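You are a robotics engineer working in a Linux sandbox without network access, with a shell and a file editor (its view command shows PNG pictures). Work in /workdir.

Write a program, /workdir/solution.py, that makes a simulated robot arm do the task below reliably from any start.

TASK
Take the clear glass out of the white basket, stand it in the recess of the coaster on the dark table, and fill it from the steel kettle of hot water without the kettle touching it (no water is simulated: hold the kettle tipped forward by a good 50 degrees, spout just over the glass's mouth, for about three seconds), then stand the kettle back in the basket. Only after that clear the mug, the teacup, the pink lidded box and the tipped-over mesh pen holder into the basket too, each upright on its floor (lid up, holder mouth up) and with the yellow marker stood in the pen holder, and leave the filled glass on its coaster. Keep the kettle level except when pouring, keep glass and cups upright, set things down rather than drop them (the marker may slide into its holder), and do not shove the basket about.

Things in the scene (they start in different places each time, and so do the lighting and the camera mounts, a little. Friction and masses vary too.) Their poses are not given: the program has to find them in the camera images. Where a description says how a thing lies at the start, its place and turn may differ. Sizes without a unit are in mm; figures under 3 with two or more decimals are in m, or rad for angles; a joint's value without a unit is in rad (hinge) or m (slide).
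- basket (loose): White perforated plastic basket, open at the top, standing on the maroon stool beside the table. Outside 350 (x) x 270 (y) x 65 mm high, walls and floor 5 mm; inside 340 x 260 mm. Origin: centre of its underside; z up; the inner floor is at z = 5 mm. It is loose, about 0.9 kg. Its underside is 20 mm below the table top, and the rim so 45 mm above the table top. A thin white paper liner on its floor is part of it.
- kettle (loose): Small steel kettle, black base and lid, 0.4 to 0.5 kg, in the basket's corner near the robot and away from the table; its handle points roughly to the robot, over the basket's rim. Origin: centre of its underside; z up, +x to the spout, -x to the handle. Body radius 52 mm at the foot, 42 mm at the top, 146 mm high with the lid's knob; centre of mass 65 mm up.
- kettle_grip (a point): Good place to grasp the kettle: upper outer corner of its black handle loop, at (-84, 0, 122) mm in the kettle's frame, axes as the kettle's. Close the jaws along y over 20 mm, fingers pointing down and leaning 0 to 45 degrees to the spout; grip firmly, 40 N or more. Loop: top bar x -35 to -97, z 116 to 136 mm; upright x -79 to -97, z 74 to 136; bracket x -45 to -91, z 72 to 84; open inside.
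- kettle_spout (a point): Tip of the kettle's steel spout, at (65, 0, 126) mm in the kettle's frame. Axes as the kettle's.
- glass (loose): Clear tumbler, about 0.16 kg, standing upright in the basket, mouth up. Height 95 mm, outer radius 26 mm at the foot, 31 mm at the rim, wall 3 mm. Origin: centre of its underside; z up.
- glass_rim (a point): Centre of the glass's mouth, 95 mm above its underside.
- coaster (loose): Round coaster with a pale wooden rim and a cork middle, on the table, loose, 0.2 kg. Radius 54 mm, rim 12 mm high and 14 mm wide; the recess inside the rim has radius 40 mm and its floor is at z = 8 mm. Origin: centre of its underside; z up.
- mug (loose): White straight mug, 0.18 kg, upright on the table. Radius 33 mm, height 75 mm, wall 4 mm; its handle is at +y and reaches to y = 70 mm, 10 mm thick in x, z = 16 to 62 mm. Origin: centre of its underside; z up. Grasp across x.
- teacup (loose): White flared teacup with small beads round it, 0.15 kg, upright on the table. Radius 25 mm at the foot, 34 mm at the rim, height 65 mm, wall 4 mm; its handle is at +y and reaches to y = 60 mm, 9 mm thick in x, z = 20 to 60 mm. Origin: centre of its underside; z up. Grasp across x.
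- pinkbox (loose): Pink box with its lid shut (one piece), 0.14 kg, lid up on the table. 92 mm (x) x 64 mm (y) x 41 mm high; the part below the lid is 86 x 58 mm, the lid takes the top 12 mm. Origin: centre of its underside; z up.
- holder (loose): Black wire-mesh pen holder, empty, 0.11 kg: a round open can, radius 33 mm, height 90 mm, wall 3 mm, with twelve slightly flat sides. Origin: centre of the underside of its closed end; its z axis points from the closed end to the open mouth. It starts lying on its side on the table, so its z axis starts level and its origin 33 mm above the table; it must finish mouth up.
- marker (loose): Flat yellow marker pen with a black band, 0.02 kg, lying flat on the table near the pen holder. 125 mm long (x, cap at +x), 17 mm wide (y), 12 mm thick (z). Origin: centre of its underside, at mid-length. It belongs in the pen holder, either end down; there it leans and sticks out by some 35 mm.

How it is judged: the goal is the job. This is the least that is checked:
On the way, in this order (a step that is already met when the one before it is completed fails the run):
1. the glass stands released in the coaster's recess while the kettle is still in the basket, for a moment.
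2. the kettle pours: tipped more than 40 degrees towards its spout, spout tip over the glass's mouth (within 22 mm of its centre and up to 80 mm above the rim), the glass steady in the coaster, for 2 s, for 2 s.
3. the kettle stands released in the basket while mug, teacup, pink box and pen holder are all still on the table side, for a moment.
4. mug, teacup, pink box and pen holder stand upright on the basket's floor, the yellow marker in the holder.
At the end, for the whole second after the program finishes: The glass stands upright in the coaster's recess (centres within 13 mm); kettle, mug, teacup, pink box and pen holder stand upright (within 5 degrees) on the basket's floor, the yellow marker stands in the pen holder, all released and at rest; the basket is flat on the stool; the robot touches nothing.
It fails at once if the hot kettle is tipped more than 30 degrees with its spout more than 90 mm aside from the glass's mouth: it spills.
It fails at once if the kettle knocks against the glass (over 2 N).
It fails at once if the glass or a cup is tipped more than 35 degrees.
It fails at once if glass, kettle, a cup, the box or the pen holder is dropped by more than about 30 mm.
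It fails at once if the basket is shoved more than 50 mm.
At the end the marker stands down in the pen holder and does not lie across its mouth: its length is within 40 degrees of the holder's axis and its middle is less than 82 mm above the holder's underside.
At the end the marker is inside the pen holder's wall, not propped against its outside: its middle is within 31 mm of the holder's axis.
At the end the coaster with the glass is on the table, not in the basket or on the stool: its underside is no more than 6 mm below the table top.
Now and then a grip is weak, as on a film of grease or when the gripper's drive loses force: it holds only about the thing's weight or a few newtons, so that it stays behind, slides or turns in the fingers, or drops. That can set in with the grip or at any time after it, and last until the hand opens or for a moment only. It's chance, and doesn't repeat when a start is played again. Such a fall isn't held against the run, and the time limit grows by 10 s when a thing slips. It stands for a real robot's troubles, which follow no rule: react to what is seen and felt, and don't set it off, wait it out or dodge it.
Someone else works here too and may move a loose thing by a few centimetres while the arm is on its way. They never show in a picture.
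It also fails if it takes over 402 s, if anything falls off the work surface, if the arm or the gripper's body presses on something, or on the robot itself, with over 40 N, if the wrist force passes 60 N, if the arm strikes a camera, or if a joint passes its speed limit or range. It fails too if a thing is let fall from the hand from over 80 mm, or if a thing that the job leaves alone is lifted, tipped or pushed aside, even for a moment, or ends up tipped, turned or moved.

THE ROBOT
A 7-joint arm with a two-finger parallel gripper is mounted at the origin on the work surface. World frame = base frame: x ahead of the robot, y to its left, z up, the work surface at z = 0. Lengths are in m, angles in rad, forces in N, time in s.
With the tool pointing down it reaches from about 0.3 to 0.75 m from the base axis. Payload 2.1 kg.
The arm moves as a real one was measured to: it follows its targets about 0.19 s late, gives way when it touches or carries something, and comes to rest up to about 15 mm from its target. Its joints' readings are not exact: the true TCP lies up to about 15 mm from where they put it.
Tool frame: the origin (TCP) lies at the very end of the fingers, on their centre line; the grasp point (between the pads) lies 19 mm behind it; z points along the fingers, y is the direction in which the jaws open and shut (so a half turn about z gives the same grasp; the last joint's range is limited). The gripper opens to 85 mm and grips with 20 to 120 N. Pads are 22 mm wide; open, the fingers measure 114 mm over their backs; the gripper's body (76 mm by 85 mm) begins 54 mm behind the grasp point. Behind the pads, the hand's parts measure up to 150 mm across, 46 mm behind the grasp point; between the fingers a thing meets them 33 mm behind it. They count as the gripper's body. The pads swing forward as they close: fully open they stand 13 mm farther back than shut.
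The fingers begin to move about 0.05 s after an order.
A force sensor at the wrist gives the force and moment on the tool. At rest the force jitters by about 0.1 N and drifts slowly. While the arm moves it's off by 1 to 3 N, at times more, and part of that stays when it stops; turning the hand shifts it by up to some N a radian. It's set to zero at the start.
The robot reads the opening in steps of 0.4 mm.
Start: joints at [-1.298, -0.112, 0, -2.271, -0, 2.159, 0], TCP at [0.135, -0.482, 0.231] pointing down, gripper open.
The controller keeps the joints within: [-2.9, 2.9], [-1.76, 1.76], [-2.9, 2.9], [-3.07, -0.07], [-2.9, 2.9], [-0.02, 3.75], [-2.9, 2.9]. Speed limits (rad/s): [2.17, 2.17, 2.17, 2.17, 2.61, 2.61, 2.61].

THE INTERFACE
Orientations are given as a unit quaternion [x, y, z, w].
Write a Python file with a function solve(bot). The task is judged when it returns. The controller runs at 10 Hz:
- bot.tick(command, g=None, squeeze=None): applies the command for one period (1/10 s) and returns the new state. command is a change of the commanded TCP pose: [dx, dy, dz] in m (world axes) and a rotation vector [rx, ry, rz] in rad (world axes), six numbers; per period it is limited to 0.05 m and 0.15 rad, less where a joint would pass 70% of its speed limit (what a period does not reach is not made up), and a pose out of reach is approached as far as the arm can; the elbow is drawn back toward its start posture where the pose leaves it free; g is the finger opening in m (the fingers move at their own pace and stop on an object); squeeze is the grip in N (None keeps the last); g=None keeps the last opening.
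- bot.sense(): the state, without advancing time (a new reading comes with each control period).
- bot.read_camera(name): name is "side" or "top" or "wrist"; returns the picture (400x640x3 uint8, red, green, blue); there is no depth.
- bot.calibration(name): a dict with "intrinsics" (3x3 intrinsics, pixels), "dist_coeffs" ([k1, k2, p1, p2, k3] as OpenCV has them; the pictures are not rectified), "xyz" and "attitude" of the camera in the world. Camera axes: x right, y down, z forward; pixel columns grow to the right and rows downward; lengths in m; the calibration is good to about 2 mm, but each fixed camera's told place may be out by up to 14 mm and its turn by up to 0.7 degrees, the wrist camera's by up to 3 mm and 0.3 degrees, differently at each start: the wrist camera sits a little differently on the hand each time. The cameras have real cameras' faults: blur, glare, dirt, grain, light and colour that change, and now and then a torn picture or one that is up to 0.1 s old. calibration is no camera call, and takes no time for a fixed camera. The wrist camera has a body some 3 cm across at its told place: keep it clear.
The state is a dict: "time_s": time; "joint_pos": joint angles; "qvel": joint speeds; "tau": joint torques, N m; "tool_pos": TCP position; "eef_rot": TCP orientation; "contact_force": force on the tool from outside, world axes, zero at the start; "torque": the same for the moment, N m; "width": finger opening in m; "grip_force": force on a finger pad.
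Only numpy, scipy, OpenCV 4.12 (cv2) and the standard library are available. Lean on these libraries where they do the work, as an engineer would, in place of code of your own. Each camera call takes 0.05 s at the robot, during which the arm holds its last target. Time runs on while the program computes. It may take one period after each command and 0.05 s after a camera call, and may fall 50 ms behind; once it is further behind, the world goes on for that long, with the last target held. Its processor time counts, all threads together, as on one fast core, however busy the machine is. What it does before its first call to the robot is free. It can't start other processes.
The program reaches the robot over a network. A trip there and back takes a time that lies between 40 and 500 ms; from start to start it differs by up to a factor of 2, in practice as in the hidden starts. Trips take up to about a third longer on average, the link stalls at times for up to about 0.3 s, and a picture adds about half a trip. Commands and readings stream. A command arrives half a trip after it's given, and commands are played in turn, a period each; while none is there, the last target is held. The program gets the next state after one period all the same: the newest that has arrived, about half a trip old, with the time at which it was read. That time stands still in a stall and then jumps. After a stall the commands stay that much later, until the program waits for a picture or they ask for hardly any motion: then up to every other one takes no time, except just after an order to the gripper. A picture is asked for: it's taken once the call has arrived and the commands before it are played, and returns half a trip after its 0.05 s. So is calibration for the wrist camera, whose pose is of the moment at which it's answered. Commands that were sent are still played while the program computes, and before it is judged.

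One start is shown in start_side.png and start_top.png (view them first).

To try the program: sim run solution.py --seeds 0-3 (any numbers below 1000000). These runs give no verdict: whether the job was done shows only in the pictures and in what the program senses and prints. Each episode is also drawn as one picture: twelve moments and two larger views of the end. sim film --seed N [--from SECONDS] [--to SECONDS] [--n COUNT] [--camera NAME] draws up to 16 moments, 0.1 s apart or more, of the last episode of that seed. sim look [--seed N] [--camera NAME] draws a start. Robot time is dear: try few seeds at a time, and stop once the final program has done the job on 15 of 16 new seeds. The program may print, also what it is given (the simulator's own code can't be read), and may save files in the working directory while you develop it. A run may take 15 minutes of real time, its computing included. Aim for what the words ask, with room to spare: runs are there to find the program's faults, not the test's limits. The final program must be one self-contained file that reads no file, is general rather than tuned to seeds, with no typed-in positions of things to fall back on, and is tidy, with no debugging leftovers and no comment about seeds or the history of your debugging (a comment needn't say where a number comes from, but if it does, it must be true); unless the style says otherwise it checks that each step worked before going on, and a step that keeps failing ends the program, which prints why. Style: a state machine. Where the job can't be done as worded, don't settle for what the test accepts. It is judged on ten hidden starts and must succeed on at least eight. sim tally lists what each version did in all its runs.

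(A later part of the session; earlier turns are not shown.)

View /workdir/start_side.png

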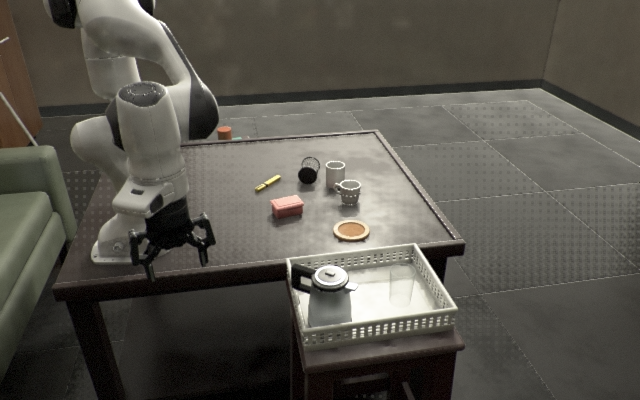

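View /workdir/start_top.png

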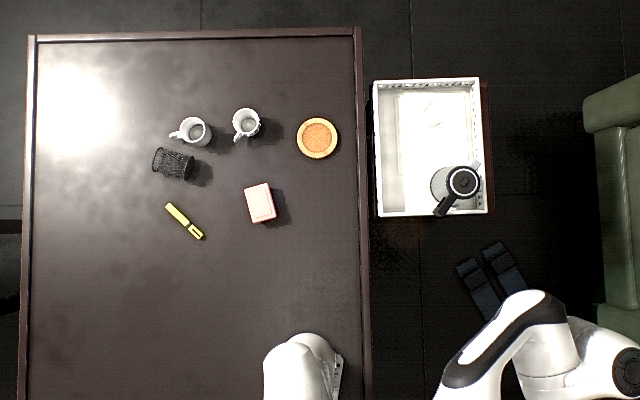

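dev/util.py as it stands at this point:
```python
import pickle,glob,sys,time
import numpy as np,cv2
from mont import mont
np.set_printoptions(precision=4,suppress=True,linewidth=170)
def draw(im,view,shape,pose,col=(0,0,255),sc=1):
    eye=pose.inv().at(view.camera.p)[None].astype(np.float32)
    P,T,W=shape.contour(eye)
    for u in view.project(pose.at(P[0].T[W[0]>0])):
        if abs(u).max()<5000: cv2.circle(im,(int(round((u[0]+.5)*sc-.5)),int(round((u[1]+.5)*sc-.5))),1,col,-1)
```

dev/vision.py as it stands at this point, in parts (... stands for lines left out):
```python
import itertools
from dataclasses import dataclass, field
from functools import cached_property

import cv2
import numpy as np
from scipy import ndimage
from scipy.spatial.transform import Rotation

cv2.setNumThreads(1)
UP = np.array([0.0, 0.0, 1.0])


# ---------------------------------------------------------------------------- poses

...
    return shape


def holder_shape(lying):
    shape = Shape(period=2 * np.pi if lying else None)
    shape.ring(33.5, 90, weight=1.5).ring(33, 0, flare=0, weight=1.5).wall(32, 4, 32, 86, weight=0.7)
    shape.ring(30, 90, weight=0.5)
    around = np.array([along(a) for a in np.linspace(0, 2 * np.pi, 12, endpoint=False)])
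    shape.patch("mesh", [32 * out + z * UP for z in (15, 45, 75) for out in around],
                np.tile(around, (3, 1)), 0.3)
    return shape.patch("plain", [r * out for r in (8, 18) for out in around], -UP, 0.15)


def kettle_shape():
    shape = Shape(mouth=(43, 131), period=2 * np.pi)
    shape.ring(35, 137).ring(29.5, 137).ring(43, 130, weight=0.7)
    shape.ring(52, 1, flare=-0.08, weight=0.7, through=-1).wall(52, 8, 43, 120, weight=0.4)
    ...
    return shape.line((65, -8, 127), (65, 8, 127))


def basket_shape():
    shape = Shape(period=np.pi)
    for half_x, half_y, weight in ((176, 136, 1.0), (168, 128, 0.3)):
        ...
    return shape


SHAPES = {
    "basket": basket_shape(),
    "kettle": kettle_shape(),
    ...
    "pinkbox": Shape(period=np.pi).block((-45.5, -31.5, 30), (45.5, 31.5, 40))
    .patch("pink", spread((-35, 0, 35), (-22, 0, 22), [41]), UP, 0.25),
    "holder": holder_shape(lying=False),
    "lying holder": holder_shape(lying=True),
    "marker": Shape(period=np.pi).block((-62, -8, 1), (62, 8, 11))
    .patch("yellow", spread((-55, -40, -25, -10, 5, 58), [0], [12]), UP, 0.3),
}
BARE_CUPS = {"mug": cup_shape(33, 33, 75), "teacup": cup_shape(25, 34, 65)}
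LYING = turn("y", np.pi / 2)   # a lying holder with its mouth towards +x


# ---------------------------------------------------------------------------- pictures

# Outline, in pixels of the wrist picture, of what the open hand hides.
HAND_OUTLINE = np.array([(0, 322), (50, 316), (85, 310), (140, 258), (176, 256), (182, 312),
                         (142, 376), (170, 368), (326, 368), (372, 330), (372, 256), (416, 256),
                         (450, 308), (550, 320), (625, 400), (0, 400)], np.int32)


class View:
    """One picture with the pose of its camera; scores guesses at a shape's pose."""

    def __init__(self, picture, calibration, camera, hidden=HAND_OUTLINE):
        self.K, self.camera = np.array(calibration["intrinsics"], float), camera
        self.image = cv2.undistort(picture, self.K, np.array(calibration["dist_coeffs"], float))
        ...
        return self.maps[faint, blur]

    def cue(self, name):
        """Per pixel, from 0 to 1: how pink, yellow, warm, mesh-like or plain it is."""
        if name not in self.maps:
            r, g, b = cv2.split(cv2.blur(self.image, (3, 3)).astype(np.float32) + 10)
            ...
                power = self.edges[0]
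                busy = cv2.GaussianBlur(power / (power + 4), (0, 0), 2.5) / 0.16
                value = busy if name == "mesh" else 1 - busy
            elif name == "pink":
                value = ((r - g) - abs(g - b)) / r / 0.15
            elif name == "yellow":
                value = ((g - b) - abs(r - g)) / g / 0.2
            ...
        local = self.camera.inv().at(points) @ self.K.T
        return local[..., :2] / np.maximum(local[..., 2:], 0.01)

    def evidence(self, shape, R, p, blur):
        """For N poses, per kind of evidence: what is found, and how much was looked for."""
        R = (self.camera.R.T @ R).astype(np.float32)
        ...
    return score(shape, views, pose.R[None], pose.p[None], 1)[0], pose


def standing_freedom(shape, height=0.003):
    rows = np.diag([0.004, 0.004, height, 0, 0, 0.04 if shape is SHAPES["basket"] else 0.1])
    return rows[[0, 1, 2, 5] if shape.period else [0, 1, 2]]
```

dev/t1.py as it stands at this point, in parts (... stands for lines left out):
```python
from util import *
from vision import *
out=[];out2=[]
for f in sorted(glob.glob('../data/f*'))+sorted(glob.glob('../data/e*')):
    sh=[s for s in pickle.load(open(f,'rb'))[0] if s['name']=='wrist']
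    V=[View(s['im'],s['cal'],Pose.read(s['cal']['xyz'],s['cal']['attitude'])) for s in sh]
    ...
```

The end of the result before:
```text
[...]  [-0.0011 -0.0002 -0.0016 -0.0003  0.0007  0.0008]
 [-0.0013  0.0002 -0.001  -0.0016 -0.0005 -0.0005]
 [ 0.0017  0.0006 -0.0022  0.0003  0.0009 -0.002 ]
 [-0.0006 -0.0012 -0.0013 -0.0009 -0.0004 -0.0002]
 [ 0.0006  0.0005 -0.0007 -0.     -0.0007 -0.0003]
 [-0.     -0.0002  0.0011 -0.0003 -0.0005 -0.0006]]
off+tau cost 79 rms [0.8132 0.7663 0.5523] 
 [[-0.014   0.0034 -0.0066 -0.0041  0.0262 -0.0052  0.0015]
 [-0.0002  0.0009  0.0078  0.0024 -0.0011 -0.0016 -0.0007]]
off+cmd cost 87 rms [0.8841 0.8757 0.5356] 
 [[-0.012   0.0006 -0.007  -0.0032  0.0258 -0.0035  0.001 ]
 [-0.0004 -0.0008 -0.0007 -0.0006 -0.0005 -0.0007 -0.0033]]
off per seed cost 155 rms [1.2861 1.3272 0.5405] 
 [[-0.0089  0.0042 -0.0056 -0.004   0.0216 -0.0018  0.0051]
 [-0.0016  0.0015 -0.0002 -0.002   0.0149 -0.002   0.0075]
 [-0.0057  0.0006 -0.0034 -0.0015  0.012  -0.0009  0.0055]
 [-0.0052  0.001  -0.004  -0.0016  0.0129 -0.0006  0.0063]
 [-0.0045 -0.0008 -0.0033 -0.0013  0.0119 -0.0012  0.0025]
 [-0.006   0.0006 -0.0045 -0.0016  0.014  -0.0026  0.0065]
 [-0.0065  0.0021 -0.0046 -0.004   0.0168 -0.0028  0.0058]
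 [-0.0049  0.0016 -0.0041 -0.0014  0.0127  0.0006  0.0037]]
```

```bash
cd /workdir/dev; python3 - <<'E'
s=open('vision.py').read()
s=s.replace('''import itertools
from dataclasses import dataclass, field
from functools import cached_property
''','''"""Fill a glass from the kettle, then clear the table into the basket.

Things are found by matching their outlines in pictures of the wrist camera. A state machine
(class Task) takes one thing at a time through align, grasp, lift, carry, set down, release and
verify. Units are m, rad, N and s, except in the shape and hull models, which are built in mm.
"""
import itertools
from dataclasses import dataclass
from enum import Enum, auto
from functools import cached_property, lru_cache
''').replace("from scipy.spatial.transform","from scipy.spatial import cKDTree\nfrom scipy.spatial.transform")
a=s.index("def holder_shape");b=s.index("def kettle_shape")
s=s[:a]+'''def holder_shape(lying):
    """Unlike the other things, the holder has its origin in its middle."""
    shape = Shape(period=2 * np.pi if lying else None)
    shape.ring(33.5, 45, weight=1.5).ring(30, 45, weight=0.5)
    shape.ring(33, -45, flare=0, weight=1.5).wall(32, -41, 32, 41, weight=0.7)
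    around = np.array([along(a) for a in np.linspace(0, 2 * np.pi, 12, endpoint=False)])
    shape.patch("mesh", [32 * out + z * UP for z in (-30, 0, 30) for out in around],
                np.tile(around, (3, 1)), 0.25)
    return shape.patch("plain", [r * out - 45 * UP for r in (8, 18) for out in around], -UP, 0.12)


'''+s[b:]
a=s.index("def basket_shape");b=s.index("SHAPES = {")
s=s[:a]+'''def rectangle(half_x, half_y, z):
    """The four sides, as pairs of corners."""
    corners = np.array([(1, 1, 1), (-1, 1, 1), (-1, -1, 1), (1, -1, 1)]) * (half_x, half_y, z)
    return list(zip(corners, np.roll(corners, 1, 0)))


def basket_shape():
    shape = Shape(period=np.pi)
    for a, b in rectangle(177, 137, 64):
        shape.line(a, b, step=12)
    for cue, margin in (("light", -4), ("dark", 9)):
        sides = rectangle(177 + margin, 137 + margin, 64)
        shape.patch(cue, np.vstack([np.linspace(a, b, 12) for a, b in sides]), UP, 0.2)
    return shape


'''+s[b:]
s=s.replace('''BARE_CUPS = {"mug": cup_shape(33, 33, 75), "teacup": cup_shape(25, 34, 65)}
''','''ANY_CUP = cup_shape(29, 33.5, 70)
''')
a=s.index("# Outline, in pixels");b=s.index("class View")
s=s[:a]+'''def hand_outline(width):
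    """What the hand hides of the wrist picture, in pixels, at a given opening."""
    left = np.array([(50, 316), (85, 310), (140, 258), (176, 256), (182, 312), (142, 376)])
    right = np.array([(326, 368), (372, 330), (372, 256), (416, 256), (450, 308), (550, 320)])
    inward = np.array([1150, 0]) * max(0, OPEN - width)
    rise = np.array([0, 250]) * max(0, OPEN - width)
    return np.vstack([(0, 322), left + inward - rise, (248, 368), right - inward - rise,
                      (625, 400), (0, 400)]).astype(np.int32)


'''+s[b:]
s=s.replace("hidden=HAND_OUTLINE","hidden=None")
s=s.replace("UP = np.array([0.0, 0.0, 1.0])\n","UP = np.array([0.0, 0.0, 1.0])\nOPEN = 0.085\n")
s=s.replace('''            elif name == "pink":''','''            elif name in ("light", "dark"):
                low, high = np.percentile(g[::8, ::8], (10, 95))
                light = ((g - low) / (high - low + 1) - 0.3) / 0.4
                value = light if name == "light" else 1 - light
            elif name == "pink":''')
s=s.replace("/ r / 0.15","/ r / 0.2").replace("how pink, yellow, warm, mesh-like or plain it is","how much it looks as the name says")
s=s.replace('''    def evidence(''','''    def read(self, layer, points):
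        u = self.project(points).astype(np.float32)
        return cv2.remap(layer, u[None, :, 0], u[None, :, 1], cv2.INTER_LINEAR)[0]

    def evidence(''')
a=s.index("def standing_freedom")
s=s[:a]+'''def resting_freedom(shape):
    rows = np.diag([0.004, 0.004, 0.002, 0, 0, 0.03 if shape is SHAPES["basket"] else 0.1])
    return rows[[0, 1, 2, 5] if shape.period else [0, 1, 2]]


def all_turns(shape, step):
    return np.arange(0, shape.period or step, step)


def search(shape, views, start, extent, step, turns=(0,), keep=3, select=None):
    """Grid search over shifts and turns of a resting pose, then refinement. select may thin
    out the grid. Returns a list of (score, pose), best first."""
    xs, ys = (np.arange(-half, half + 1e-6, step) for half in np.broadcast_to(extent, 2))
    grid = np.stack(np.meshgrid(xs, ys, [0], indexing="ij"), -1).reshape(-1, 3) + start.p
    chosen = select(grid) if select else np.arange(len(grid))
    values = np.full((len(turns), len(grid)), -1.0)
    for row, angle in zip(values, turns):
        R = np.broadcast_to(turn("z", angle) @ start.R, (len(chosen), 3, 3))
        row[chosen] = score(shape, views, R, grid[chosen], 3)
    top = values.max(0).reshape(len(xs), len(ys))
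    peaks = np.flatnonzero((top == ndimage.maximum_filter(top, 5)) & (top > -1))
    found = []
    for i in peaks[np.argsort(-top.ravel()[peaks])][:keep]:
        guess = Pose(grid[i], turn("z", turns[values[:, i].argmax()]) @ start.R)
        found.append(refine(shape, views, guess, resting_freedom(shape)))
    return sorted(found, key=first, reverse=True)


def first(pair):
    return pair[0]
'''
open('vision.py','w').write(s)
E
cat > robot.py <<'E'


# ---------------------------------------------------------------------------- the arm

class Trouble(Exception):
    """A step did not work."""


class Slip(Trouble):
    """The thing in the hand is not held as it should be."""


# Modified Denavit-Hartenberg parameters (a, d, alpha); the last d reaches to the TCP.
LINKS = [(0, 0.333, 0), (0, 0, -np.pi / 2), (0, 0.316, np.pi / 2), (0.0825, 0, np.pi / 2),
         (-0.0825, 0.384, -np.pi / 2), (0, 0, np.pi / 2), (0.088, 0.2804, np.pi / 2)]
# True angle less reading, calibrated from wrist pictures of the same things from many poses.
JOINT_OFFSETS = np.array([-0.0132, 0.0, -0.0073, -0.0044, 0.0267, -0.0027, 0.0014])
POSTURE = np.array([-1.298, -0.112, 0, -2.271, 0, 2.159, 0])
# The joint ranges with a margin; the elbow's also keeps the arm from stretching out fully.
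JOINT_LOW = np.array([-2.7, -1.6, -2.7, -2.95, -2.6, 0.3, -2.6])
JOINT_HIGH = np.array([2.7, 1.6, 2.7, -0.8, 2.6, 3.55, 2.6])
FLIP = turn("x", np.pi)


def kinematics(joints):
    """The TCP's pose and its Jacobian."""
    T, frames = np.eye(4), []
    for (a, d, alpha), angle in zip(LINKS, joints):
        c, s, ca, sa = np.cos(angle), np.sin(angle), np.cos(alpha), np.sin(alpha)
        T = T @ np.array([[c, -s, 0, a], [s * ca, c * ca, -sa, -d * sa],
                          [s * sa, c * sa, ca, d * ca], [0, 0, 0, 1]])
        frames.append(T)
    axes, origins = np.array(frames)[:, :3, 2], np.array(frames)[:, :3, 3]
    return Pose(T[:3, 3], T[:3, :3]), np.hstack([np.cross(axes, T[:3, 3] - origins), axes]).T


def pointing(yaw, lean=0.0, roll=0.0):
    """Fingers down, tool x (away from the camera) towards yaw, fingertips leaning that way."""
    return Rotation.from_euler("ZYX", [yaw, -lean, roll]).as_matrix() @ FLIP


def tool_angles(tool):
    """Yaw, lean and roll; the yaw is unwrapped as the last joint has to turn."""
    yaw, pitch, roll = Rotation.from_matrix(tool.R @ FLIP).as_euler("ZYX")
    return np.array([bearing(tool.p) + wrap(yaw - bearing(tool.p)), -pitch, roll])


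def between(a, b, shares):
    """Tool poses on the straight way from a to b."""
    angles_a, angles_b = tool_angles(a), tool_angles(b)
    return [Pose(a.p + s * (b.p - a.p), pointing(*(angles_a + s * (angles_b - angles_a))))
            for s in shares]


def joints_for(tool):
    """Joint angles that reach a tool pose, or None if it can't be reached with ease."""
    azimuth = bearing(tool.p)
    joints = np.array([azimuth, 0.3, 0, -1.9, 0, 2.2, azimuth - tool_angles(tool)[0]])
    for i in range(25):
        pose, jacobian = kinematics(joints)
        error = pose.gap(tool)
        if i > 3 and abs(error).max() < 1e-3:
            return joints if ((JOINT_LOW < joints) & (joints < JOINT_HIGH)).all() else None
        pull = np.array([0, 0, 0.5 * (0.1 - joints[2]), 0, 0, 0, 0])
        square = jacobian @ jacobian.T + 1e-4 * np.eye(6)
        change = pull + jacobian.T @ np.linalg.solve(square, error - jacobian @ pull)
        joints = joints + change / max(1, abs(change).max() / 0.5)
    return None


class Arm:
    """Smooth, watched moves of the true TCP, the gripper, and the cameras."""

    def __init__(self, bot):
        self.bot = bot
        self.lens = bot.calibration("wrist")
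        self.note(bot.sense())
        self.mount = self.reading.inv() * Pose.read(self.lens["xyz"], self.lens["attitude"])
        self.sent = self.reading          # the controller's target
        self.goal = self.pose             # where the true TCP is meant to be
        self.trim = np.zeros(6)           # makes up for joint friction and sag
        self.watch = None                 # called after each period; may raise Trouble

    def note(self, state):
        self.state = state
        self.reading = Pose.read(state["tool_pos"], state["eef_rot"])
        self.pose = kinematics(state["joint_pos"] + JOINT_OFFSETS)[0]
        self.force = np.array(state["contact_force"])
        self.width = state["width"]

    def step(self, **grip):
        target = self.goal.moved(self.pose.gap(self.reading) + self.trim)
        command, self.sent = self.sent.gap(target), target
        self.note(self.bot.tick(command, **grip))
        if self.watch:
            self.watch()

    def wait(self, periods):
        for _ in range(periods):
            self.step()

    def still(self):
        return abs(self.state["qvel"]).max() < 0.03

    def settle(self):
        """Returns once all commands have been played and the arm has stopped."""
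        self.wait(3)
        self.bot.calibration("wrist")
        self.note(self.bot.sense())
        for _ in range(10):
            if self.still():
                break
            self.step()

    def follow(self, poses, trim=None, felt=None):
        """Plays one pose a period while the trim passes over to a new one. Stops and returns
        True as soon as felt() says so."""
        trims = np.linspace(self.trim, self.trim if trim is None else trim, len(poses) + 1)[1:]
        for self.goal, self.trim in zip(poses, trims):
            self.step()
            if felt and felt():
                return True
        return False

    def move(self, goal, speed=0.35, spin=1.2, felt=None):
        distance = np.linalg.norm(goal.p - self.goal.p)
        angle = np.linalg.norm(tool_angles(goal) - tool_angles(self.goal))
        duration = max(distance / speed, angle / spin, np.sqrt(distance / speed) * 0.6)
        if distance < 1e-4 and angle < 1e-3:
            return False
        far = np.linalg.norm((goal.p - self.goal.p)[:2]) > 0.08 or angle > 0.5
        joints = joints_for(goal) if distance > 0.08 else None
        if joints is not None:
            duration = max(duration, abs(joints - self.state["joint_pos"])[:6].max() / 1.2)
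        count = max(3, int(np.ceil(duration * np.pi / 2 * 10)))
        shares = (1 - np.cos(np.pi * np.arange(1, count + 1) / count)) / 2
        return self.follow(between(self.goal, goal, shares), np.zeros(6) if far else None, felt)

    def correct(self):
        """Adds the present error to the trim; a large one is a target the controller cut."""
        error = self.pose.gap(self.goal)
        if np.linalg.norm(error[:3]) > 0.025 or np.linalg.norm(error[3:]) > 0.08:
            goal, self.goal, self.sent, self.trim = self.goal, self.pose, self.reading, np.zeros(6)
            self.move(goal, speed=0.1, spin=0.5)
        else:
            self.follow([self.goal] * 2, np.clip(self.trim + error, -TRIM_LIMIT, TRIM_LIMIT))

    def centre(self, tolerance=0.002, rounds=4):
        """Works the arm onto its goal."""
        for _ in range(rounds):
            self.settle()
            error = self.pose.gap(self.goal)
            if (np.linalg.norm(error[:2]) < tolerance and abs(error[2]) < 2 * tolerance
                    and np.linalg.norm(error[3:]) < 0.025):
                return
            self.correct()
        self.settle()

    def feeler(self, limit):
        """A test for a force of more than limit, counted from now."""
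        rest = self.force
        return lambda: np.linalg.norm(self.force - rest) > limit

    def ease_off(self):
        """Takes the target back to the height at which the arm was stopped."""
        self.settle()
        self.trim = self.trim * [1, 1, 0, 1, 1, 1]
        self.move(self.goal.at_height(self.pose.p[2]), speed=0.1)

    def descend(self, goal, speed=0.1):
        """A move down through what should be free space."""
        felt = self.feeler(7)
        bumped = self.move(goal, speed, felt=felt)
        if not bumped:
            self.settle()
        if bumped or felt():
            self.move(self.goal.at_height(self.pose.p[2] + 0.01), speed=0.2)
            raise Trouble("met something on the way down")

    def touch_down(self, depth, weight=0.0):
        """Creeps down until something bears the load. Returns whether something did."""
        rest = self.force[2]

        def felt():
            return self.force[2] - rest > 0.7 * weight + 2.0

        poses = [self.goal.shifted(-UP * z) for z in np.arange(0.0015, depth, 0.0015)]
        if not self.follow(poses, felt=felt):
            self.settle()
            if not felt():
                return False
        self.ease_off()
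        return True

    def grip(self, width, squeeze=None):
        """Orders an opening and waits until the fingers have stopped."""
        self.step(g=width, squeeze=squeeze)
        self.settle()
        for _ in range(15):
            before, time = self.width, self.state["time_s"]
            self.step()
            if self.state["time_s"] > time and abs(self.width - before) < 0.0005:
                return

    def look(self):
        self.wait(4)
        for _ in range(3):
            picture = self.bot.read_camera("wrist")
            self.note(self.bot.sense())
            if self.still():
                break
        return View(picture, self.lens, self.pose * self.mount, hand_outline(self.width))


TRIM_LIMIT = np.array([0.02, 0.02, 0.02, 0.05, 0.05, 0.05])


# ---------------------------------------------------------------------------- hulls

def box_hull(low, high, step=9):
    lines = [np.linspace(a, b, int(np.ceil((b - a) / step)) + 1) for a, b in zip(low, high)]
    points = np.array(spread(*lines))
    return points[((points == low) | (points == high)).any(1)] / 1000


def round_hull(r0, z0, r1, z1):
    """A cone with its top closed."""
    count = (z1 - z0) // 10 + 2
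    rings = list(zip(np.linspace(r0, r1, count), np.linspace(z0, z1, count)))
    rings += [(r, z1) for r in np.arange(5, r1 - 4, 12)]
    return np.array([r * along(a) + z * UP for r, z in rings
                     for a in np.linspace(0, 2 * np.pi, int(r * 0.7) + 1)]) / 1000


@lru_cache
def hand_hull(width):
    half = 500 * width
    back = 13 * (width / OPEN) ** 2
    side = np.vstack([box_hull((-11, half, -55), (11, half + 15, -back)),
                      box_hull((-19, half, -100), (19, half + 32, -60), 14)])
    return np.vstack([side, side * (1, -1, 1), box_hull((-38, -43, -175), (38, 43, -73), 18),
                      box_hull((-92, -38, -162), (-52, 2, -122), 14),
                      box_hull((-50, -50, -300), (50, 50, -175), 30)])


HULLS = {
    "basket": np.vstack([np.linspace(a, b, 45) for z in (25, 45, 65) for half in (170, 177)
                         for a, b in rectangle(half, half - 40, z)]) / 1000,
    "kettle": np.vstack([round_hull(52, 0, 43, 137), box_hull((-97, -10, 72), (-40, 10, 136)),
                         box_hull((42, -9, 112), (65, 9, 130)), box_hull((-10, -6, 137), (10, 6, 146))]),
    "glass": round_hull(26, 0, 31, 95),
    "coaster": round_hull(54, 0, 54, 12),
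    "mug": np.vstack([round_hull(33, 0, 33, 75), box_hull((-5, 33, 16), (5, 70, 62))]),
    "teacup": np.vstack([round_hull(28, 0, 34, 65), box_hull((-5, 30, 20), (5, 60, 60))]),
    "pinkbox": box_hull((-46, -32, 0), (46, 32, 41)),
    "holder": round_hull(33, -45, 33, 45),
    "marker": box_hull((-62, -8, 0), (62, 8, 12)),
}


class Space:
    """Distances to a set of things; those to the side count at the given share."""

    def __init__(self, things, aside=1.0):
        self.scale = np.array([aside, aside, 1])
        clouds = [pose.at(HULLS[name]) for name, pose in things.items()]
        self.tree = cKDTree(np.vstack(clouds + [-UP]) * self.scale)

    def room(self, hull, poses, enough=0.025):
        points = np.vstack([pose.at(hull) for pose in poses]) * self.scale
        return min(enough, self.tree.query(points, distance_upper_bound=enough)[0].min())


def way_down(pose):
    return [pose.shifted(UP * z) for z in (0, 0.03, 0.07)]


# ---------------------------------------------------------------------------- the scene

FLOOR = -0.015      # the basket's floor
RECESS = 0.008      # the coaster's recess
# The areas that are searched (middle and half sizes), and the TCP's places for viewing them.
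TABLE_AREA = (Pose((0.52, 0.16, 0)), (0.27, 0.32))
STOOL_AREA = (Pose((0.54, -0.36, -0.02)), (0.11, 0.09))
TABLE_VIEWPOINTS = [(0.44, 0.20, 0.30), (0.60, 0.28, 0.30), (0.60, 0.03, 0.30)]
STOOL_VIEWPOINT = Pose((0.54, -0.34, 0.31), pointing(0, -0.12))
SURE = {"glass": 0.30, "holder": 0.40, "basket": 0.45}    # scores that count as seen
CUES = {"coaster": ("warm", 0.01), "pinkbox": ("pink", 0.04), "marker": ("yellow", 0.01),
        "holder": ("mesh", 0.0)}
CUPS = ("mug", "teacup")


def sure(name):
    return SURE.get(name, 0.38)


def is_lying(pose):
    return pose.tilt > np.pi / 4


def shape_of(name, pose):
    return SHAPES["lying holder" if name == "holder" and is_lying(pose) else name]


def flat_distance(a, b):
    return np.linalg.norm((a - b)[..., :2], axis=-1)


class Scene:
    """Where the things that are not in the hand were last seen."""

    def __init__(self):
        self.things = {}

    def others(self, *names):
        return {name: pose for name, pose in self.things.items() if name not in names}

    def in_basket(self, points, margin=0.0):
        if "basket" not in self.things:
            return np.zeros(np.shape(points)[:-1], bool)
        local = self.things["basket"].inv().at(points)[..., :2]
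        return (abs(local) < np.array([0.17, 0.13]) - margin).all(-1)

    def resting(self, name, pose):
        """The pose at the height of whatever is under it."""
        if name == "basket":
            return pose.at_height(FLOOR - 0.005)
        base = FLOOR if self.in_basket(pose.p) else 0.0
        if name == "glass" and flat_distance(pose.p, self.things["coaster"].p) < 0.03:
            base = RECESS
        if name == "holder":
            base += 0.033 if is_lying(pose) else 0.045
        return pose.at_height(base)

    def vacant(self, name, points):
        """Where no other thing stands."""
        free = np.ones(len(points), bool)
        for other, pose in self.others(name, "basket", "marker").items():
            if {name, other} != {"glass", "coaster"} and name != "marker":
                free &= flat_distance(points, pose.p) > (0.07 if other == "coaster" else 0.05)
        return free

    def sweep(self, name, views, area, rest=np.eye(3), inside=False):
        """Candidates for a thing anywhere on the table, or inside the basket."""
        start = self.resting(name, Pose(area[0].p, rest))
        shape = ANY_CUP if name in CUPS else shape_of(name, start)

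        def select(grid):
            allowed = self.vacant(name, grid)
            allowed &= self.in_basket(grid, 0.02) if inside else True
            chosen = np.flatnonzero(allowed)
            if name not in CUES:
                return chosen
            cue, height = CUES[name]
            total = sum(view.read(cv2.blur(view.cue(cue), (25, 25)), grid[chosen] + height * UP)
                        for view in views)
            return chosen[np.argsort(-total[:, 0] / (total[:, 1] + 0.3))[:700]]

        step = 0.0035 if name == "glass" else 0.006
        turns = all_turns(shape, 0.26 if name == "holder" else 0.15)
        return search(shape, views, start, area[1], step, turns, 4, select)

    def turned_best(self, name, views, pose):
        """The best fit at one place over all turns."""
        shape = shape_of(name, pose)
        return search(shape, views, self.resting(name, pose), 0.003, 0.003, all_turns(shape, 0.12), 1)[0]

    def accept(self, name, value, pose):
        if value > sure(name):
            self.things[name] = self.resting(name, pose)
        return value > sure(name)

    def find(self, name, views, area, inside=False):
        if name in CUPS:
            found = [self.turned_best(name, views, pose)
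                     for _, pose in self.sweep(name, views, area, inside=inside)]
        else:
            found = self.sweep(name, views, area, inside=inside)
        if name == "holder":
            found += self.sweep(name, views, area, LYING, inside)
        return self.accept(name, *max(found, key=first))

    def find_cups(self, views):
        """Finds both cups on the table and tells them apart."""
        places = [pose for _, pose in self.sweep("mug", views, TABLE_AREA)]
        fits = [[self.turned_best(name, views, pose) for pose in places] for name in CUPS]
        pairs = [pair for pair in itertools.product(*fits)
                 if flat_distance(pair[0][1].p, pair[1][1].p) > 0.06]
        if not pairs:
            return False
        best = max(pairs, key=lambda pair: pair[0][0] + pair[1][0])
        return all([self.accept(name, *fit) for name, fit in zip(CUPS, best)])

    def find_basket(self, view):
        found = search(SHAPES["basket"], [view], *STOOL_AREA, 0.007, np.arange(-0.3, 0.31, 0.05))
        return self.accept("basket", *found[0])

    def basket_area(self):
        return self.things["basket"], (0.16, 0.12)

    def track(self, name, view, thorough=False):
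        """Looks for a thing at and round its last place. Returns whether it was seen."""
        last = self.things[name]
        shape = shape_of(name, last)
        best = refine(shape, [view], last, resting_freedom(shape))
        if thorough or best[0] < 0.55:
            turns = np.array([-1, 0, 1]) * (0.05 if name == "basket" else 0.2) if shape.period else [0]
            found = search(shape, [view], last, 0.054, 0.0045, turns, 2,
                           lambda grid: np.flatnonzero(self.vacant(name, grid) | (name == "basket")))
            if found and found[0][0] > best[0] + (0.02 if thorough else 0.12):
                best = found[0]
        if thorough and shape.period and name != "basket":
            turned = self.turned_best(name, [view], best[1])
            best = turned if turned[0] > best[0] + 0.02 else best
        return self.accept(name, *best)

    def refresh(self, view, skip=()):
        """Tracks the things that are in plain sight."""
        for name, pose in self.others("marker", "glass", *skip).items():
            if view.read(view.free, pose.at(HULLS[name][::5])).mean() > (0.4 if name == "basket" else 0.85):
                self.track(name, view)
        self.keep_glass_on_coaster()

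    def keep_glass_on_coaster(self):
        glass = self.things.get("glass")
        if glass and glass.p[2] == RECESS and flat_distance(glass.p, self.things["coaster"].p) > 0.016:
            self.things["glass"] = self.things["coaster"].at_height(RECESS)
E
cat > task.py <<'E'


# ---------------------------------------------------------------------------- planning

@dataclass
class Handling:
    width: float        # opening of the fingers on the thing
    squeeze: float
    weight: float
    depth: float = 0.0  # the TCP's height above the thing's origin in a grasp from above
    slot: tuple = None  # preferred place in the basket's frame


HANDLING = {
    "glass": Handling(0.062, 50, 1.6, 0.059),
    "kettle": Handling(0.020, 110, 4.5, slot=(-0.098, -0.058)),
    "mug": Handling(0.066, 50, 1.8, 0.040, (0.025, -0.068)),
    "teacup": Handling(0.068, 50, 1.5, 0.030, (0.115, -0.020)),
    "pinkbox": Handling(0.064, 50, 1.4, 0.010, (0.040, 0.055)),
    "holder": Handling(0.066, 50, 1.1, 0.010, (-0.085, 0.068)),
    "marker": Handling(0.017, 50, 0.2, 0.002),
}
MARKER_OPENING = 0.045
KETTLE_GRIP = np.array([-0.084, 0, 0.122])
KETTLE_SPOUT = np.array([0.065, 0, 0.126])
KETTLE_LEAN = np.radians(35)
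GRASP_POINT = 0.019      # behind the TCP
GLASS_HEIGHT = 0.095
# The pour: tilt in degrees, and the spout's place before and above the middle of the mouth.
POUR_PATH = np.array([(0, 0.075, 0.075), (20, 0.038, 0.070), (35, 0.008, 0.058),
                      (45, 0.0, 0.047), (56, 0.0, 0.036)])
POUR_PERIODS = 32


@dataclass
class Grasp:
    tool: Pose
    opening: float = OPEN
    relay: bool = False     # only fit to lay the thing down where it can be grasped properly


def reachable(*tools):
    return all(joints_for(tool) is not None for tool in tools)


def awkwardness(tool):
    return abs(tool_angles(tool)[0] - bearing(tool.p))


def grasp_options(name, thing):
    """(penalty, grasp) for the ways to take hold of a thing."""
    def tool(point, yaw, lean=0.0, beyond=0.0):
        R = pointing(yaw, lean)
        return Pose(point + beyond * R[:, 2], R)

    top = thing.p + HANDLING[name].depth * UP
    both = (0, np.pi)
    if name == "kettle":
        return [(0, Grasp(tool(thing.at(KETTLE_GRIP), thing.yaw, KETTLE_LEAN, GRASP_POINT), 0.06))]
    if name == "pinkbox":
        return [(0, Grasp(tool(top, thing.yaw + flip))) for flip in both]
    if name in CUPS:
        return [(0.3 * abs(off), Grasp(tool(top, thing.yaw + np.pi / 2 + flip + off)))
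                for flip in both for off in np.radians([0, -20, 20, -40, 40])]
    leans = np.radians([45, 40, 35])
    if name == "marker":
        options = [(leans[0] - lean, Grasp(
            tool(thing.p + 0.032 * along(yaw) + (0.002 + 0.011 * np.sin(lean)) * UP, yaw, -lean),
            MARKER_OPENING)) for yaw in thing.yaw + np.array(both) for lean in leans]
        return options + [(2, Grasp(tool(top, thing.yaw + flip), MARKER_OPENING, True)) for flip in both]
    if name == "holder" and is_lying(thing):
        yaw = bearing(thing.R[:, 2])
        options = [(leans[0] - lean, Grasp(tool(thing.at([0, 0, 0.028]), yaw, -lean, 0.016)))
                   for lean in leans]
        return options + [(2, Grasp(tool(thing.p, yaw + flip, 0, 0.018), relay=True)) for flip in both]
    return [(0, Grasp(tool(top, bearing(thing.p) + off))) for off in np.radians(np.arange(-90, 91, 15))]


def plan_grasp(scene, name, keep=None):
    """The best grasp and its cost; one like keep is preferred."""
    space = Space(scene.others(name))
    ranked = []
    for penalty, grasp in grasp_options(name, scene.things[name]):
        room = space.room(hand_hull(grasp.opening), way_down(grasp.tool), 0.018)
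        cost = penalty + 0.15 * awkwardness(grasp.tool) + 60 * (0.018 - room) + 3 * (room < 0.006)
        if keep and np.linalg.norm(keep.tool.gap(grasp.tool)[3:]) < 0.13:
            cost -= 0.2
        ranked.append((cost, grasp))
    for cost, grasp in sorted(ranked, key=first):
        if reachable(grasp.tool, hover_for(scene, name, grasp)):
            return cost, grasp
    raise Trouble(f"the {name} is out of reach")


def hover_for(scene, name, grasp):
    """The tool pose above a grasp from which the thing is last looked at."""
    top = scene.things[name].at(HULLS[name])[:, 2].max()
    return grasp.tool.at_height(max(top + 0.025, grasp.tool.p[2] + 0.05))


def plan_place(scene, name, held, options, reserved=()):
    """Picks, from (penalty, pose of the thing), one with room for the thing and the hand."""
    space = Space(scene.things)
    taken = Space({**dict(reserved), **scene.things})
    hand = hand_hull(MARKER_OPENING if name in ("marker", "kettle") else OPEN)
    best = (np.inf, None)
    for penalty, place in sorted(options, key=first):
        if penalty > best[0]:
            break
        tool = place * held.inv()
        cost = penalty + 60 * (0.018 - taken.room(HULLS[name], [place], 0.018))
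        if cost < best[0]:
            cost += 60 * (0.018 - space.room(hand, way_down(tool), 0.018))
        if cost < best[0] and reachable(tool, tool.shifted(0.11 * UP)):
            best = (cost, place)
    if best[1] is None:
        raise Trouble(f"no place for the {name} is within reach")
    return best[1]


def upright(name, held):
    """The turn of the held thing that has it as it is to stand, with the tool's yaw zero."""
    axis = held.R[:, 0] * np.sign(held.R[2, 0]) * -1 if name == "marker" else held.R[:, 2]
    lean = np.arctan2(axis[0], -axis[2])
    return Rotation.align_vectors([UP], [pointing(0, lean) @ axis])[0].as_matrix() \
        @ pointing(0, lean) @ held.R


def slot_pose(scene, name):
    return scene.resting(name, scene.things["basket"] * Pose((*HANDLING[name].slot, 0)))


def basket_options(scene, name, held):
    slot, stood = slot_pose(scene, name), upright(name, held)
    basket = scene.things["basket"]
    offsets = np.array(spread(*[(0, -0.012, 0.012, -0.03, 0.03, -0.06, 0.06, -0.1, 0.1)] * 2, [0]))
    points = slot.p + offsets @ basket.R.T
    yaws = basket.yaw + np.radians({"kettle": [-20, -35, -50], "pinkbox": [0, -90]}.get(
        name, np.arange(-110, 51, 20)))
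    return [(8 * flat_distance(point, slot.p) + 0.1 * abs(yaw - bearing(point)),
             Pose(point, turn("z", yaw) @ stood))
            for point in points[scene.in_basket(points, 0.045) & scene.vacant(name, points)]
            for yaw in yaws]


def table_options(scene, name, held):
    """Places near the robot at which a lying thing points so that it can be grasped at a lean."""
    level = pointing(0) @ held.R
    axis = level[:, 2] if name == "holder" else level[:, 0]
    options = []
    for azimuth, radius, off in spread((0.3, 0.5, 0.1, 0.7), (0.46, 0.5), (0.7, 0.35, 1.05, -0.7)):
        R = turn("z", azimuth + off - bearing(axis)) @ level
        place = scene.resting(name, Pose(radius * along(azimuth), R))
        grasp = grasp_options(name, place)[0][1]
        room = Space(scene.things).room(hand_hull(grasp.opening), [grasp.tool])
        options.append((0.01 * len(options) + 60 * (0.025 - room), place))
    return options


def marker_options(scene, held):
    """Poses of the marker standing in the middle of the holder, just off its floor."""
    stood, holder = upright("marker", held), scene.things["holder"]
    turns = [turn("z", bearing(holder.p) + off) for off in np.radians(np.arange(-90, 91, 15))]
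    return [(0.1 * abs(rotvec(R)[2] - bearing(holder.p)),
             Pose(holder.p + 0.034 * UP - R @ stood @ [0, 0, 0.006], R @ stood)) for R in turns]


def pour_poses(mouth, heading, lift, tilts):
    """Poses of the kettle along the pour."""
    poses = []
    for tilt in tilts:
        back, up = (np.interp(tilt, POUR_PATH[:, 0], POUR_PATH[:, i]) for i in (1, 2))
        up += lift * np.interp(tilt, (0, POUR_PATH[-1, 0]), (1, 0.25))
        R = turn("z", heading) @ turn("y", np.radians(tilt))
        poses.append(Pose(mouth - back * along(heading) + up * UP - R @ KETTLE_SPOUT, R))
    return poses


def plan_pour(scene, held):
    """Heading and extra height at which the kettle keeps clear of the other things."""
    mouth = scene.things["glass"].p + GLASS_HEIGHT * UP
    space = Space(scene.others("glass", "coaster"))
    ranked = []
    for off, lift in itertools.product(np.radians(np.arange(-45, 61, 15)), (0, 0.02, 0.045)):
        heading = bearing(mouth) + off
        room = space.room(HULLS["kettle"], pour_poses(mouth, heading, lift, (0, 20, 40, 56)))
        ranked.append((0.3 * abs(off) + 8 * lift + 80 * (0.025 - room), (heading, lift)))
    for _, plan in sorted(ranked, key=first):
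        if reachable(*[pose * held.inv() for pose in pour_poses(mouth, *plan, (0, 56))]):
            return plan
    raise Trouble("the glass is out of reach for pouring")


# ---------------------------------------------------------------------------- the task

class State(Enum):
    SURVEY = auto()
    CHOOSE = auto()
    FIND = auto()
    ALIGN = auto()
    GRASP = auto()
    LIFT = auto()
    POUR = auto()
    CARRY = auto()
    SET_DOWN = auto()
    RELEASE = auto()
    VERIFY = auto()
    RECOVER = auto()
    FINISH = auto()
    DONE = auto()


class Task:
    """The state machine. Each state is a method that returns the next state or raises Trouble."""

    TRIES = 5
    STAGES = (("glass",), ("kettle",), ("mug", "teacup", "pinkbox"), ("holder",), ("marker",))

    def __init__(self, bot):
        self.arm, self.scene = Arm(bot), Scene()
        self.done, self.poured = set(), False
        self.name = None        # the thing being dealt with
        self.plan = None        # its grasp
        self.held = None        # its pose in the tool frame while it is in the hand
        self.held_width = None
        self.place = None       # the pose in which it is to be set down
        self.origin = None      # the pose from which it was taken

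    def run(self):
        state, failures = State.SURVEY, {}
        while state is not State.DONE:
            try:
                state = getattr(self, state.name.lower())()
            except Trouble as trouble:
                subject = self.name or "survey"
                failures[subject] = failures.get(subject, 0) + 1
                self.say(f"{subject}, {state.name}: {trouble}")
                if failures[subject] >= self.TRIES:
                    self.say(f"giving up on the {subject} after {self.TRIES} tries: {trouble}")
                    return
                state = State.RECOVER if self.name else State.SURVEY
        self.say("done")

    def say(self, text):
        print(f"{self.arm.state['time_s']:6.1f} s  {text}")

    # ---- moving about

    def travel(self, goal):
        """Up, across at the lowest height that clears everything, and down."""
        arm = self.arm
        hull = hand_hull(round(arm.width, 2))
        if self.held:
            hull = np.vstack([hull, self.held.at(HULLS[self.name])])
        start, space = arm.goal, Space(self.scene.things, aside=0.5)
        if flat_distance(start.p, goal.p) < 0.012 and np.linalg.norm(start.gap(goal)[3:]) < 0.15:
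            arm.move(goal, speed=0.15)
            return
        shares = np.linspace(0, 1, 6 + int(flat_distance(start.p, goal.p) / 0.05))
        for height in np.arange(min(start.p[2], goal.p[2]), 0.4, 0.012):
            ends = [pose.at_height(max(pose.p[2], height)) for pose in (start, goal)]
            path = between(*ends, shares)
            lowest = min(pose.at(hull)[:, 2].min() for pose in path)
            if lowest > 0.02 and all(space.room(hull, [pose], 0.022) >= 0.022 for pose in path):
                break
        speed, spin = (0.25, 0.8) if self.held and self.name == "kettle" else (0.35, 1.2)
        arm.move(ends[0], 0.25)
        arm.move(ends[1], speed, spin)
        if ends[1].p[2] > goal.p[2] + 0.001:
            felt = arm.feeler(9)
            if arm.move(goal, 0.15, felt=felt):
                arm.move(ends[1], 0.2)
                raise Trouble("met something on the way down")

    def view_from(self, tool):
        self.travel(tool)
        return self.arm.look()

    def table_views(self):
        points = TABLE_VIEWPOINTS
        if flat_distance(self.arm.goal.p, points[0]) > flat_distance(self.arm.goal.p, points[-1]):
            points = points[::-1]
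        return [self.view_from(Pose(point, pointing(0))) for point in points]

    def basket_view(self):
        """A view from so low over the basket that the exposure suits its white floor."""
        basket = self.scene.things["basket"]
        return self.view_from(Pose(basket.at([0.06, 0.015, 0.19]), pointing(basket.yaw, -0.2)))

    # ---- watching the grip

    def watch_grip(self):
        if abs(self.arm.width - self.held_width) > 0.006:
            raise Slip("it has left the fingers")

    def see_held(self, view):
        """Measures how the thing sits in the hand. Returns how far it has slid and turned."""
        tool, shape = self.arm.pose, SHAPES[self.name]
        expected = tool * self.held
        pivot = tool.at([0, 0, -0.03 if self.name in ("glass", *CUPS) else -0.015])
        x, y, z = tool.R.T

        def about(axis):
            return np.r_[np.cross(axis, expected.p - pivot), axis]

        freedom = [np.r_[x, 0, 0, 0] * 0.003, np.r_[y, 0, 0, 0] * 0.002, np.r_[z, 0, 0, 0] * 0.003,
                   about(y) * 0.03]
        value, seen = refine(shape, [view], expected, freedom)
        if value < 0.5:
            starts = [expected.moved(np.r_[z * slide, 0, 0, 0]) for slide in (0.01, 0.02)]
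            for angle in (-0.6, -0.45, -0.3, -0.15, 0.15, 0.3, 0.45, 0.6):
                R = Rotation.from_rotvec(y * angle).as_matrix()
                starts.append(Pose(pivot + R @ (expected.p - pivot), R @ expected.R))
            other = max((refine(shape, [view], start, freedom) for start in starts), key=first)
            if other[0] > value + 0.1:
                value, seen = other
        if value < sure(self.name) * 0.8:
            return None
        slid = np.linalg.norm(seen.at(expected.inv().at(pivot)) - pivot)
        turned = np.linalg.norm(expected.gap(seen)[3:])
        self.held = tool.inv() * seen
        return slid, turned

    def let_go(self):
        """Opens the hand where it is, and lifts it clear."""
        arm = self.arm
        arm.watch = None
        arm.grip(self.plan.opening)
        self.held = None
        arm.move(arm.goal.shifted(0.07 * UP), speed=0.15)
        arm.step(g=OPEN)

    # ---- states

    def survey(self):
        scene = self.scene
        scene.things.clear()
        views = self.table_views()
        for name in ("coaster", "pinkbox", "marker"):
            if not scene.find(name, views, TABLE_AREA):
                raise Trouble(f"can't find the {name}")
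        if not scene.find_cups(views):
            raise Trouble("can't find the cups")
        if not scene.find("holder", views, TABLE_AREA):
            raise Trouble("can't find the holder")
        view = self.view_from(STOOL_VIEWPOINT)
        if not scene.find_basket(view):
            raise Trouble("can't find the basket")
        if not scene.find_kettle(view):
            raise Trouble("can't find the kettle")
        if not scene.find("glass", [self.basket_view()], scene.basket_area(), inside=True):
            raise Trouble("can't find the glass")
        return State.CHOOSE

    def choose(self):
        for stage in self.STAGES:
            names = [name for name in stage if name not in self.done]
            if names:
                self.name, self.plan = names[0], None
                self.name = min(names, key=lambda name: plan_grasp(self.scene, name)[0])
                return State.ALIGN
        return State.FINISH

    def find(self):
        """Searches for the thing: first from above its last place, then everywhere."""
        scene, name = self.scene, self.name
        last = scene.things.pop(name)
        inside = bool(scene.in_basket(last.p, -0.03))
        for inside in (inside, not inside):
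            if inside:
                views = [self.view_from(STOOL_VIEWPOINT)]
                scene.track("basket", views[0])
                views.append(self.basket_view())
            else:
                views = self.table_views()
            scene.refresh(views[0])
            if scene.find(name, views, scene.basket_area() if inside else TABLE_AREA, inside):
                return State.ALIGN
        scene.things[name] = last
        raise Trouble("can't find it standing anywhere")

    def align(self):
        """Hovers over the thing until a picture confirms that it is where it was expected."""
        scene, name = self.scene, self.name
        _, self.plan = plan_grasp(scene, name)
        for _ in range(5):
            view = self.view_from(hover_for(scene, name, self.plan))
            if not scene.track(name, view, thorough=True):
                self.say(f"{name} not seen where it was")
                self.lost += 1
                if self.lost > 3:
                    raise Trouble("it isn't where it was seen")
                return State.FIND
            scene.refresh(view, skip=[name])
            before, (_, self.plan) = self.plan, plan_grasp(scene, name, keep=self.plan)
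            change = before.tool.gap(self.plan.tool)
            if np.linalg.norm(change[:3]) < 0.008 and np.linalg.norm(change[3:]) < 0.15:
                return State.GRASP
        raise Trouble("its place won't settle")

    lost = 0

    def grasp(self):
        arm, name, handling = self.arm, self.name, HANDLING[self.name]
        tool = self.plan.tool
        arm.step(g=self.plan.opening)
        arm.move(tool.at_height(arm.goal.p[2] - 0.008), speed=0.1)
        arm.centre()
        if name == "marker":
            arm.descend(tool.shifted(0.008 * UP))
            arm.centre(0.003, rounds=1)
            if not arm.touch_down(0.028):
                raise Trouble("felt no table under the fingers")
            arm.move(arm.goal.shifted(0.003 * UP))
        else:
            arm.descend(tool)
            if np.linalg.norm(arm.pose.p - tool.p) > 0.003:
                arm.correct()
                arm.settle()
        arm.grip(0.0, handling.squeeze)
        if abs(arm.width - handling.width) > 0.006:
            raise Trouble(f"the fingers closed to {arm.width * 1000:.0f} mm")
        self.origin = self.scene.things.pop(name)
        held = arm.pose.inv() * self.origin
        centred = held.at(KETTLE_GRIP if name == "kettle" else np.zeros(3))[1]
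        self.held, self.held_width = held.shifted([0, -centred, 0]), arm.width
        return State.LIFT

    def lift(self):
        arm = self.arm
        arm.watch = self.watch_grip
        arm.move(arm.goal.at_height(arm.pose.p[2] + 0.028), speed=0.08)
        shift = self.see_held(arm.look())
        if shift and (shift[0] > 0.009 or shift[1] > 0.14):
            raise Slip(f"it slid {shift[0] * 1000:.0f} mm and turned {np.degrees(shift[1]):.0f} deg")
        return State.POUR if self.name == "kettle" and not self.poured else State.CARRY

    def pour(self):
        arm, scene = self.arm, self.scene
        glass = scene.things["glass"].p
        heading = bearing(glass)
        beside = glass - 0.17 * along(heading + np.pi / 2) - 0.06 * along(heading)
        view = self.view_from(Pose(beside, turn("z", heading)).at_height(0.10) * self.held.inv())
        self.see_held(view)
        if not scene.track("coaster", view, thorough=True):
            raise Trouble("can't see the coaster")
        scene.keep_glass_on_coaster()
        plan = plan_pour(scene, self.held)
        mouth = scene.things["glass"].p + GLASS_HEIGHT * UP
        tilts = POUR_PATH[-1, 0] * (1 - np.cos(np.linspace(0, np.pi, 31))) / 2
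        path = [pose * self.held.inv() for pose in pour_poses(mouth, *plan, tilts)]
        self.travel(path[0])
        arm.centre(0.005, rounds=1)
        arm.follow(path[1:])
        arm.settle()
        arm.correct()
        arm.wait(POUR_PERIODS - 10)
        self.see_held(arm.look())
        kettle = arm.pose * self.held
        aside = flat_distance(kettle.at(KETTLE_SPOUT), mouth)
        self.poured = aside < 0.015 and kettle.tilt > np.radians(48)
        self.say(f"pour at {np.degrees(kettle.tilt):.0f} deg, spout {aside * 1000:.0f} mm aside")
        arm.follow(path[::-1])
        if not self.poured:
            raise Trouble("the pour was off")
        return State.CARRY

    def destination(self):
        scene, name, held = self.scene, self.name, self.held
        if self.plan.relay:
            return plan_place(scene, name, held, table_options(scene, name, held))
        if name == "glass":
            point = scene.things["coaster"].at_height(RECESS).p
            options = [(0.2 * abs(off), Pose(point, turn("z", bearing(point) + off) @ upright(name, held)))
                       for off in np.radians(np.arange(-90, 91, 15))]
            return plan_place(scene.without("coaster"), name, held, options)
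        if name == "marker":
            return plan_place(scene.without("holder"), name, held, marker_options(scene, held))
        reserved = [(other, slot_pose(scene, other)) for other in ("pinkbox", "holder", *CUPS)
                    if other != name and other not in self.done]
        return plan_place(scene, name, held, basket_options(scene, name, held), reserved)

    def carry(self):
        """Brings the thing over its place, and looks at both from there."""
        scene, name = self.scene, self.name
        target = None if self.plan.relay else {"glass": "coaster", "marker": "holder"}.get(name)
        self.place = self.destination()
        for _ in range(4):
            tool = self.place * self.held.inv()
            above = 0.105 if target == "holder" else 0.075 if scene.in_basket(self.place.p) else 0.04
            view = self.view_from(tool.shifted(above * UP))
            self.see_held(view)
            if target and not scene.track(target, view, thorough=True):
                raise Trouble(f"can't see the {target}")
            scene.refresh(view, skip=[target])
            self.place = self.destination()
            change = tool.gap(self.place * self.held.inv())
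            if np.linalg.norm(change[:3]) < 0.015 and np.linalg.norm(change[3:]) < 0.15:
                break
        return State.SET_DOWN

    def set_down(self):
        arm = self.arm
        tool = self.place * self.held.inv()
        arm.move(tool.at_height(arm.goal.p[2] - 0.004), speed=0.1)
        if self.name == "marker" and not self.plan.relay:
            arm.centre(0.004, rounds=2)
            arm.descend(tool)
            return State.RELEASE
        arm.settle()
        arm.descend(tool.shifted(0.012 * UP))
        arm.centre(0.0025 if self.name == "glass" else 0.005, rounds=3)
        if not arm.touch_down(0.04, HANDLING[self.name].weight):
            raise Trouble("felt nothing under it")
        return State.RELEASE

    def release(self):
        pose = self.arm.pose * self.held
        self.scene.things[self.name] = self.scene.resting(self.name, Pose(pose.p, self.place.R))
        self.let_go()
        return State.VERIFY

    def verify(self):
        scene, name = self.scene, self.name
        if self.plan.relay:
            return State.ALIGN
        view = self.arm.look()
        if name == "marker":
            del scene.things[name]
        elif not scene.track(name, view):
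            raise Trouble("can't see it standing where it was put")
        self.done.add(name)
        self.say(f"{name} is in place")
        return State.CHOOSE

    def recover(self):
        """Empties the hand safely; then the thing is looked for again."""
        arm, scene, name = self.arm, self.scene, self.name
        arm.watch = None
        arm.settle()
        if self.held:
            if abs(arm.width - self.held_width) < 0.006:
                arm.touch_down(0.06, HANDLING[name].weight)
            scene.things[name] = self.origin
        if self.plan:
            self.let_go()
        return State.ALIGN

    def finish(self):
        self.view_from(STOOL_VIEWPOINT)
        return State.DONE


def solve(bot):
    Task(bot).run()
E
python3 - <<'E'
s=open('robot.py').read()
s=s.replace('''    def basket_area(self):''','''    def find_kettle(self, view):
        basket = self.things["basket"]
        start = Pose(basket.at([0, 0, 0.005]), turn("z", bearing(basket.p)))
        _, lid = search(KETTLE_LID, [view], start, (0.14, 0.1), 0.005)[0]
        return self.accept("kettle", *self.turned_best("kettle", [view], lid))

    def basket_area(self):''').replace('''    def in_basket(self''','''    def without(self, name):
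        return Scene(self.others(name))

    def in_basket(self''').replace('''    def __init__(self):
        self.things = {}''','''    def __init__(self, things=()):
        self.things = dict(things)''').replace('''        if name in CUPS:
            found = [self.turned''','''        if name in (*CUPS, "kettle"):
            found = [self.turned''').replace('''shape = ANY_CUP if name in CUPS else shape_of(name, start)''','''shape = ROUND_PARTS.get(name) or shape_of(name, start)''')
a=s.index("    def find_kettle");b=s.index("    def basket_area")
s=s[:a]+s[b:]
s=s.replace('if name in (*CUPS, "kettle"):','if name in ROUND_PARTS:')
open('robot.py','w').write(s)
s=open('vision.py').read()
s=s.replace("ANY_CUP = cup_shape(29, 33.5, 70)\n",'''# What is searched for first, before the handle is.
ROUND_PARTS = {"mug": cup_shape(29, 33.5, 70), "teacup": cup_shape(29, 33.5, 70),
               "kettle": Shape().ring(35, 137).ring(29.5, 137).ring(43, 130)}
''')
open('vision.py','w').write(s)
s=open('task.py').read()
s=s.replace('scene.find_kettle(view)','scene.find("kettle", [view], scene.basket_area(), inside=True)')
open('task.py','w').write(s)
E
cat vision.py robot.py task.py > ../solution.py
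cat > t4.py <<'E'
from util import *
sys.path.insert(0,'..')
import solution as S
from solution import *
acc=Scene.accept
def a2(self,n,v,p):
    global t
    print('   %-8s %.2f %s yaw %.0f tilt %.0f  %.2fs'%(n,v,np.round(p.p*1000),np.degrees(bearing(p.R[:,2]) if is_lying(p) else p.yaw),np.degrees(p.tilt),time.time()-t));t=time.time();return acc(self,n,v,p)
Scene.accept=a2
out=[]
for f in sorted(glob.glob('../data/f*'))+sorted(glob.glob('../data/e*')):
    sh=[s for s in pickle.load(open(f,'rb'))[0] if s['name']=='wrist']
    V=[View(s['im'],s['cal'],kinematics(s['s']['joint_pos']+JOINT_OFFSETS)[0]*Pose.read(s['s']['tool_pos'],s['s']['eef_rot']).inv()*Pose.read(s['cal']['xyz'],s['cal']['attitude']),hand_outline(.085)) for s in sh]
    e='/e' in f;print(f);t=time.time()
    sc=Scene();T=V[4:7] if not e else V[4:9]
    for n in('coaster','pinkbox','marker'):sc.find(n,T,TABLE_AREA)
    sc.find_cups(T);sc.find('holder',T,TABLE_AREA);sc.find_basket(V[0]);sc.find('kettle',V[:1],sc.basket_area(),True);sc.find('glass',V[1+2*e:2+2*e],sc.basket_area(),True)
    for i in(0,5):
        im=V[i].image[...,::-1].copy()
        for n,p in sc.things.items(): draw(im,V[i],shape_of(n,p),p,(255,0,0) if n=='mug' else (0,0,255))
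        out.append(im)
    pickle.dump(sc.things,open(f.replace('data/','data/sc_'),'wb'))
mont(out,4,'a.png',.78)
print(kinematics(np.array([0.2749,0.0829,0.005,-2.8385,0.004,2.9143,0.2641])+JOINT_OFFSETS)[0].p)
E
OMP_NUM_THREADS=1 python3 t4.py
```

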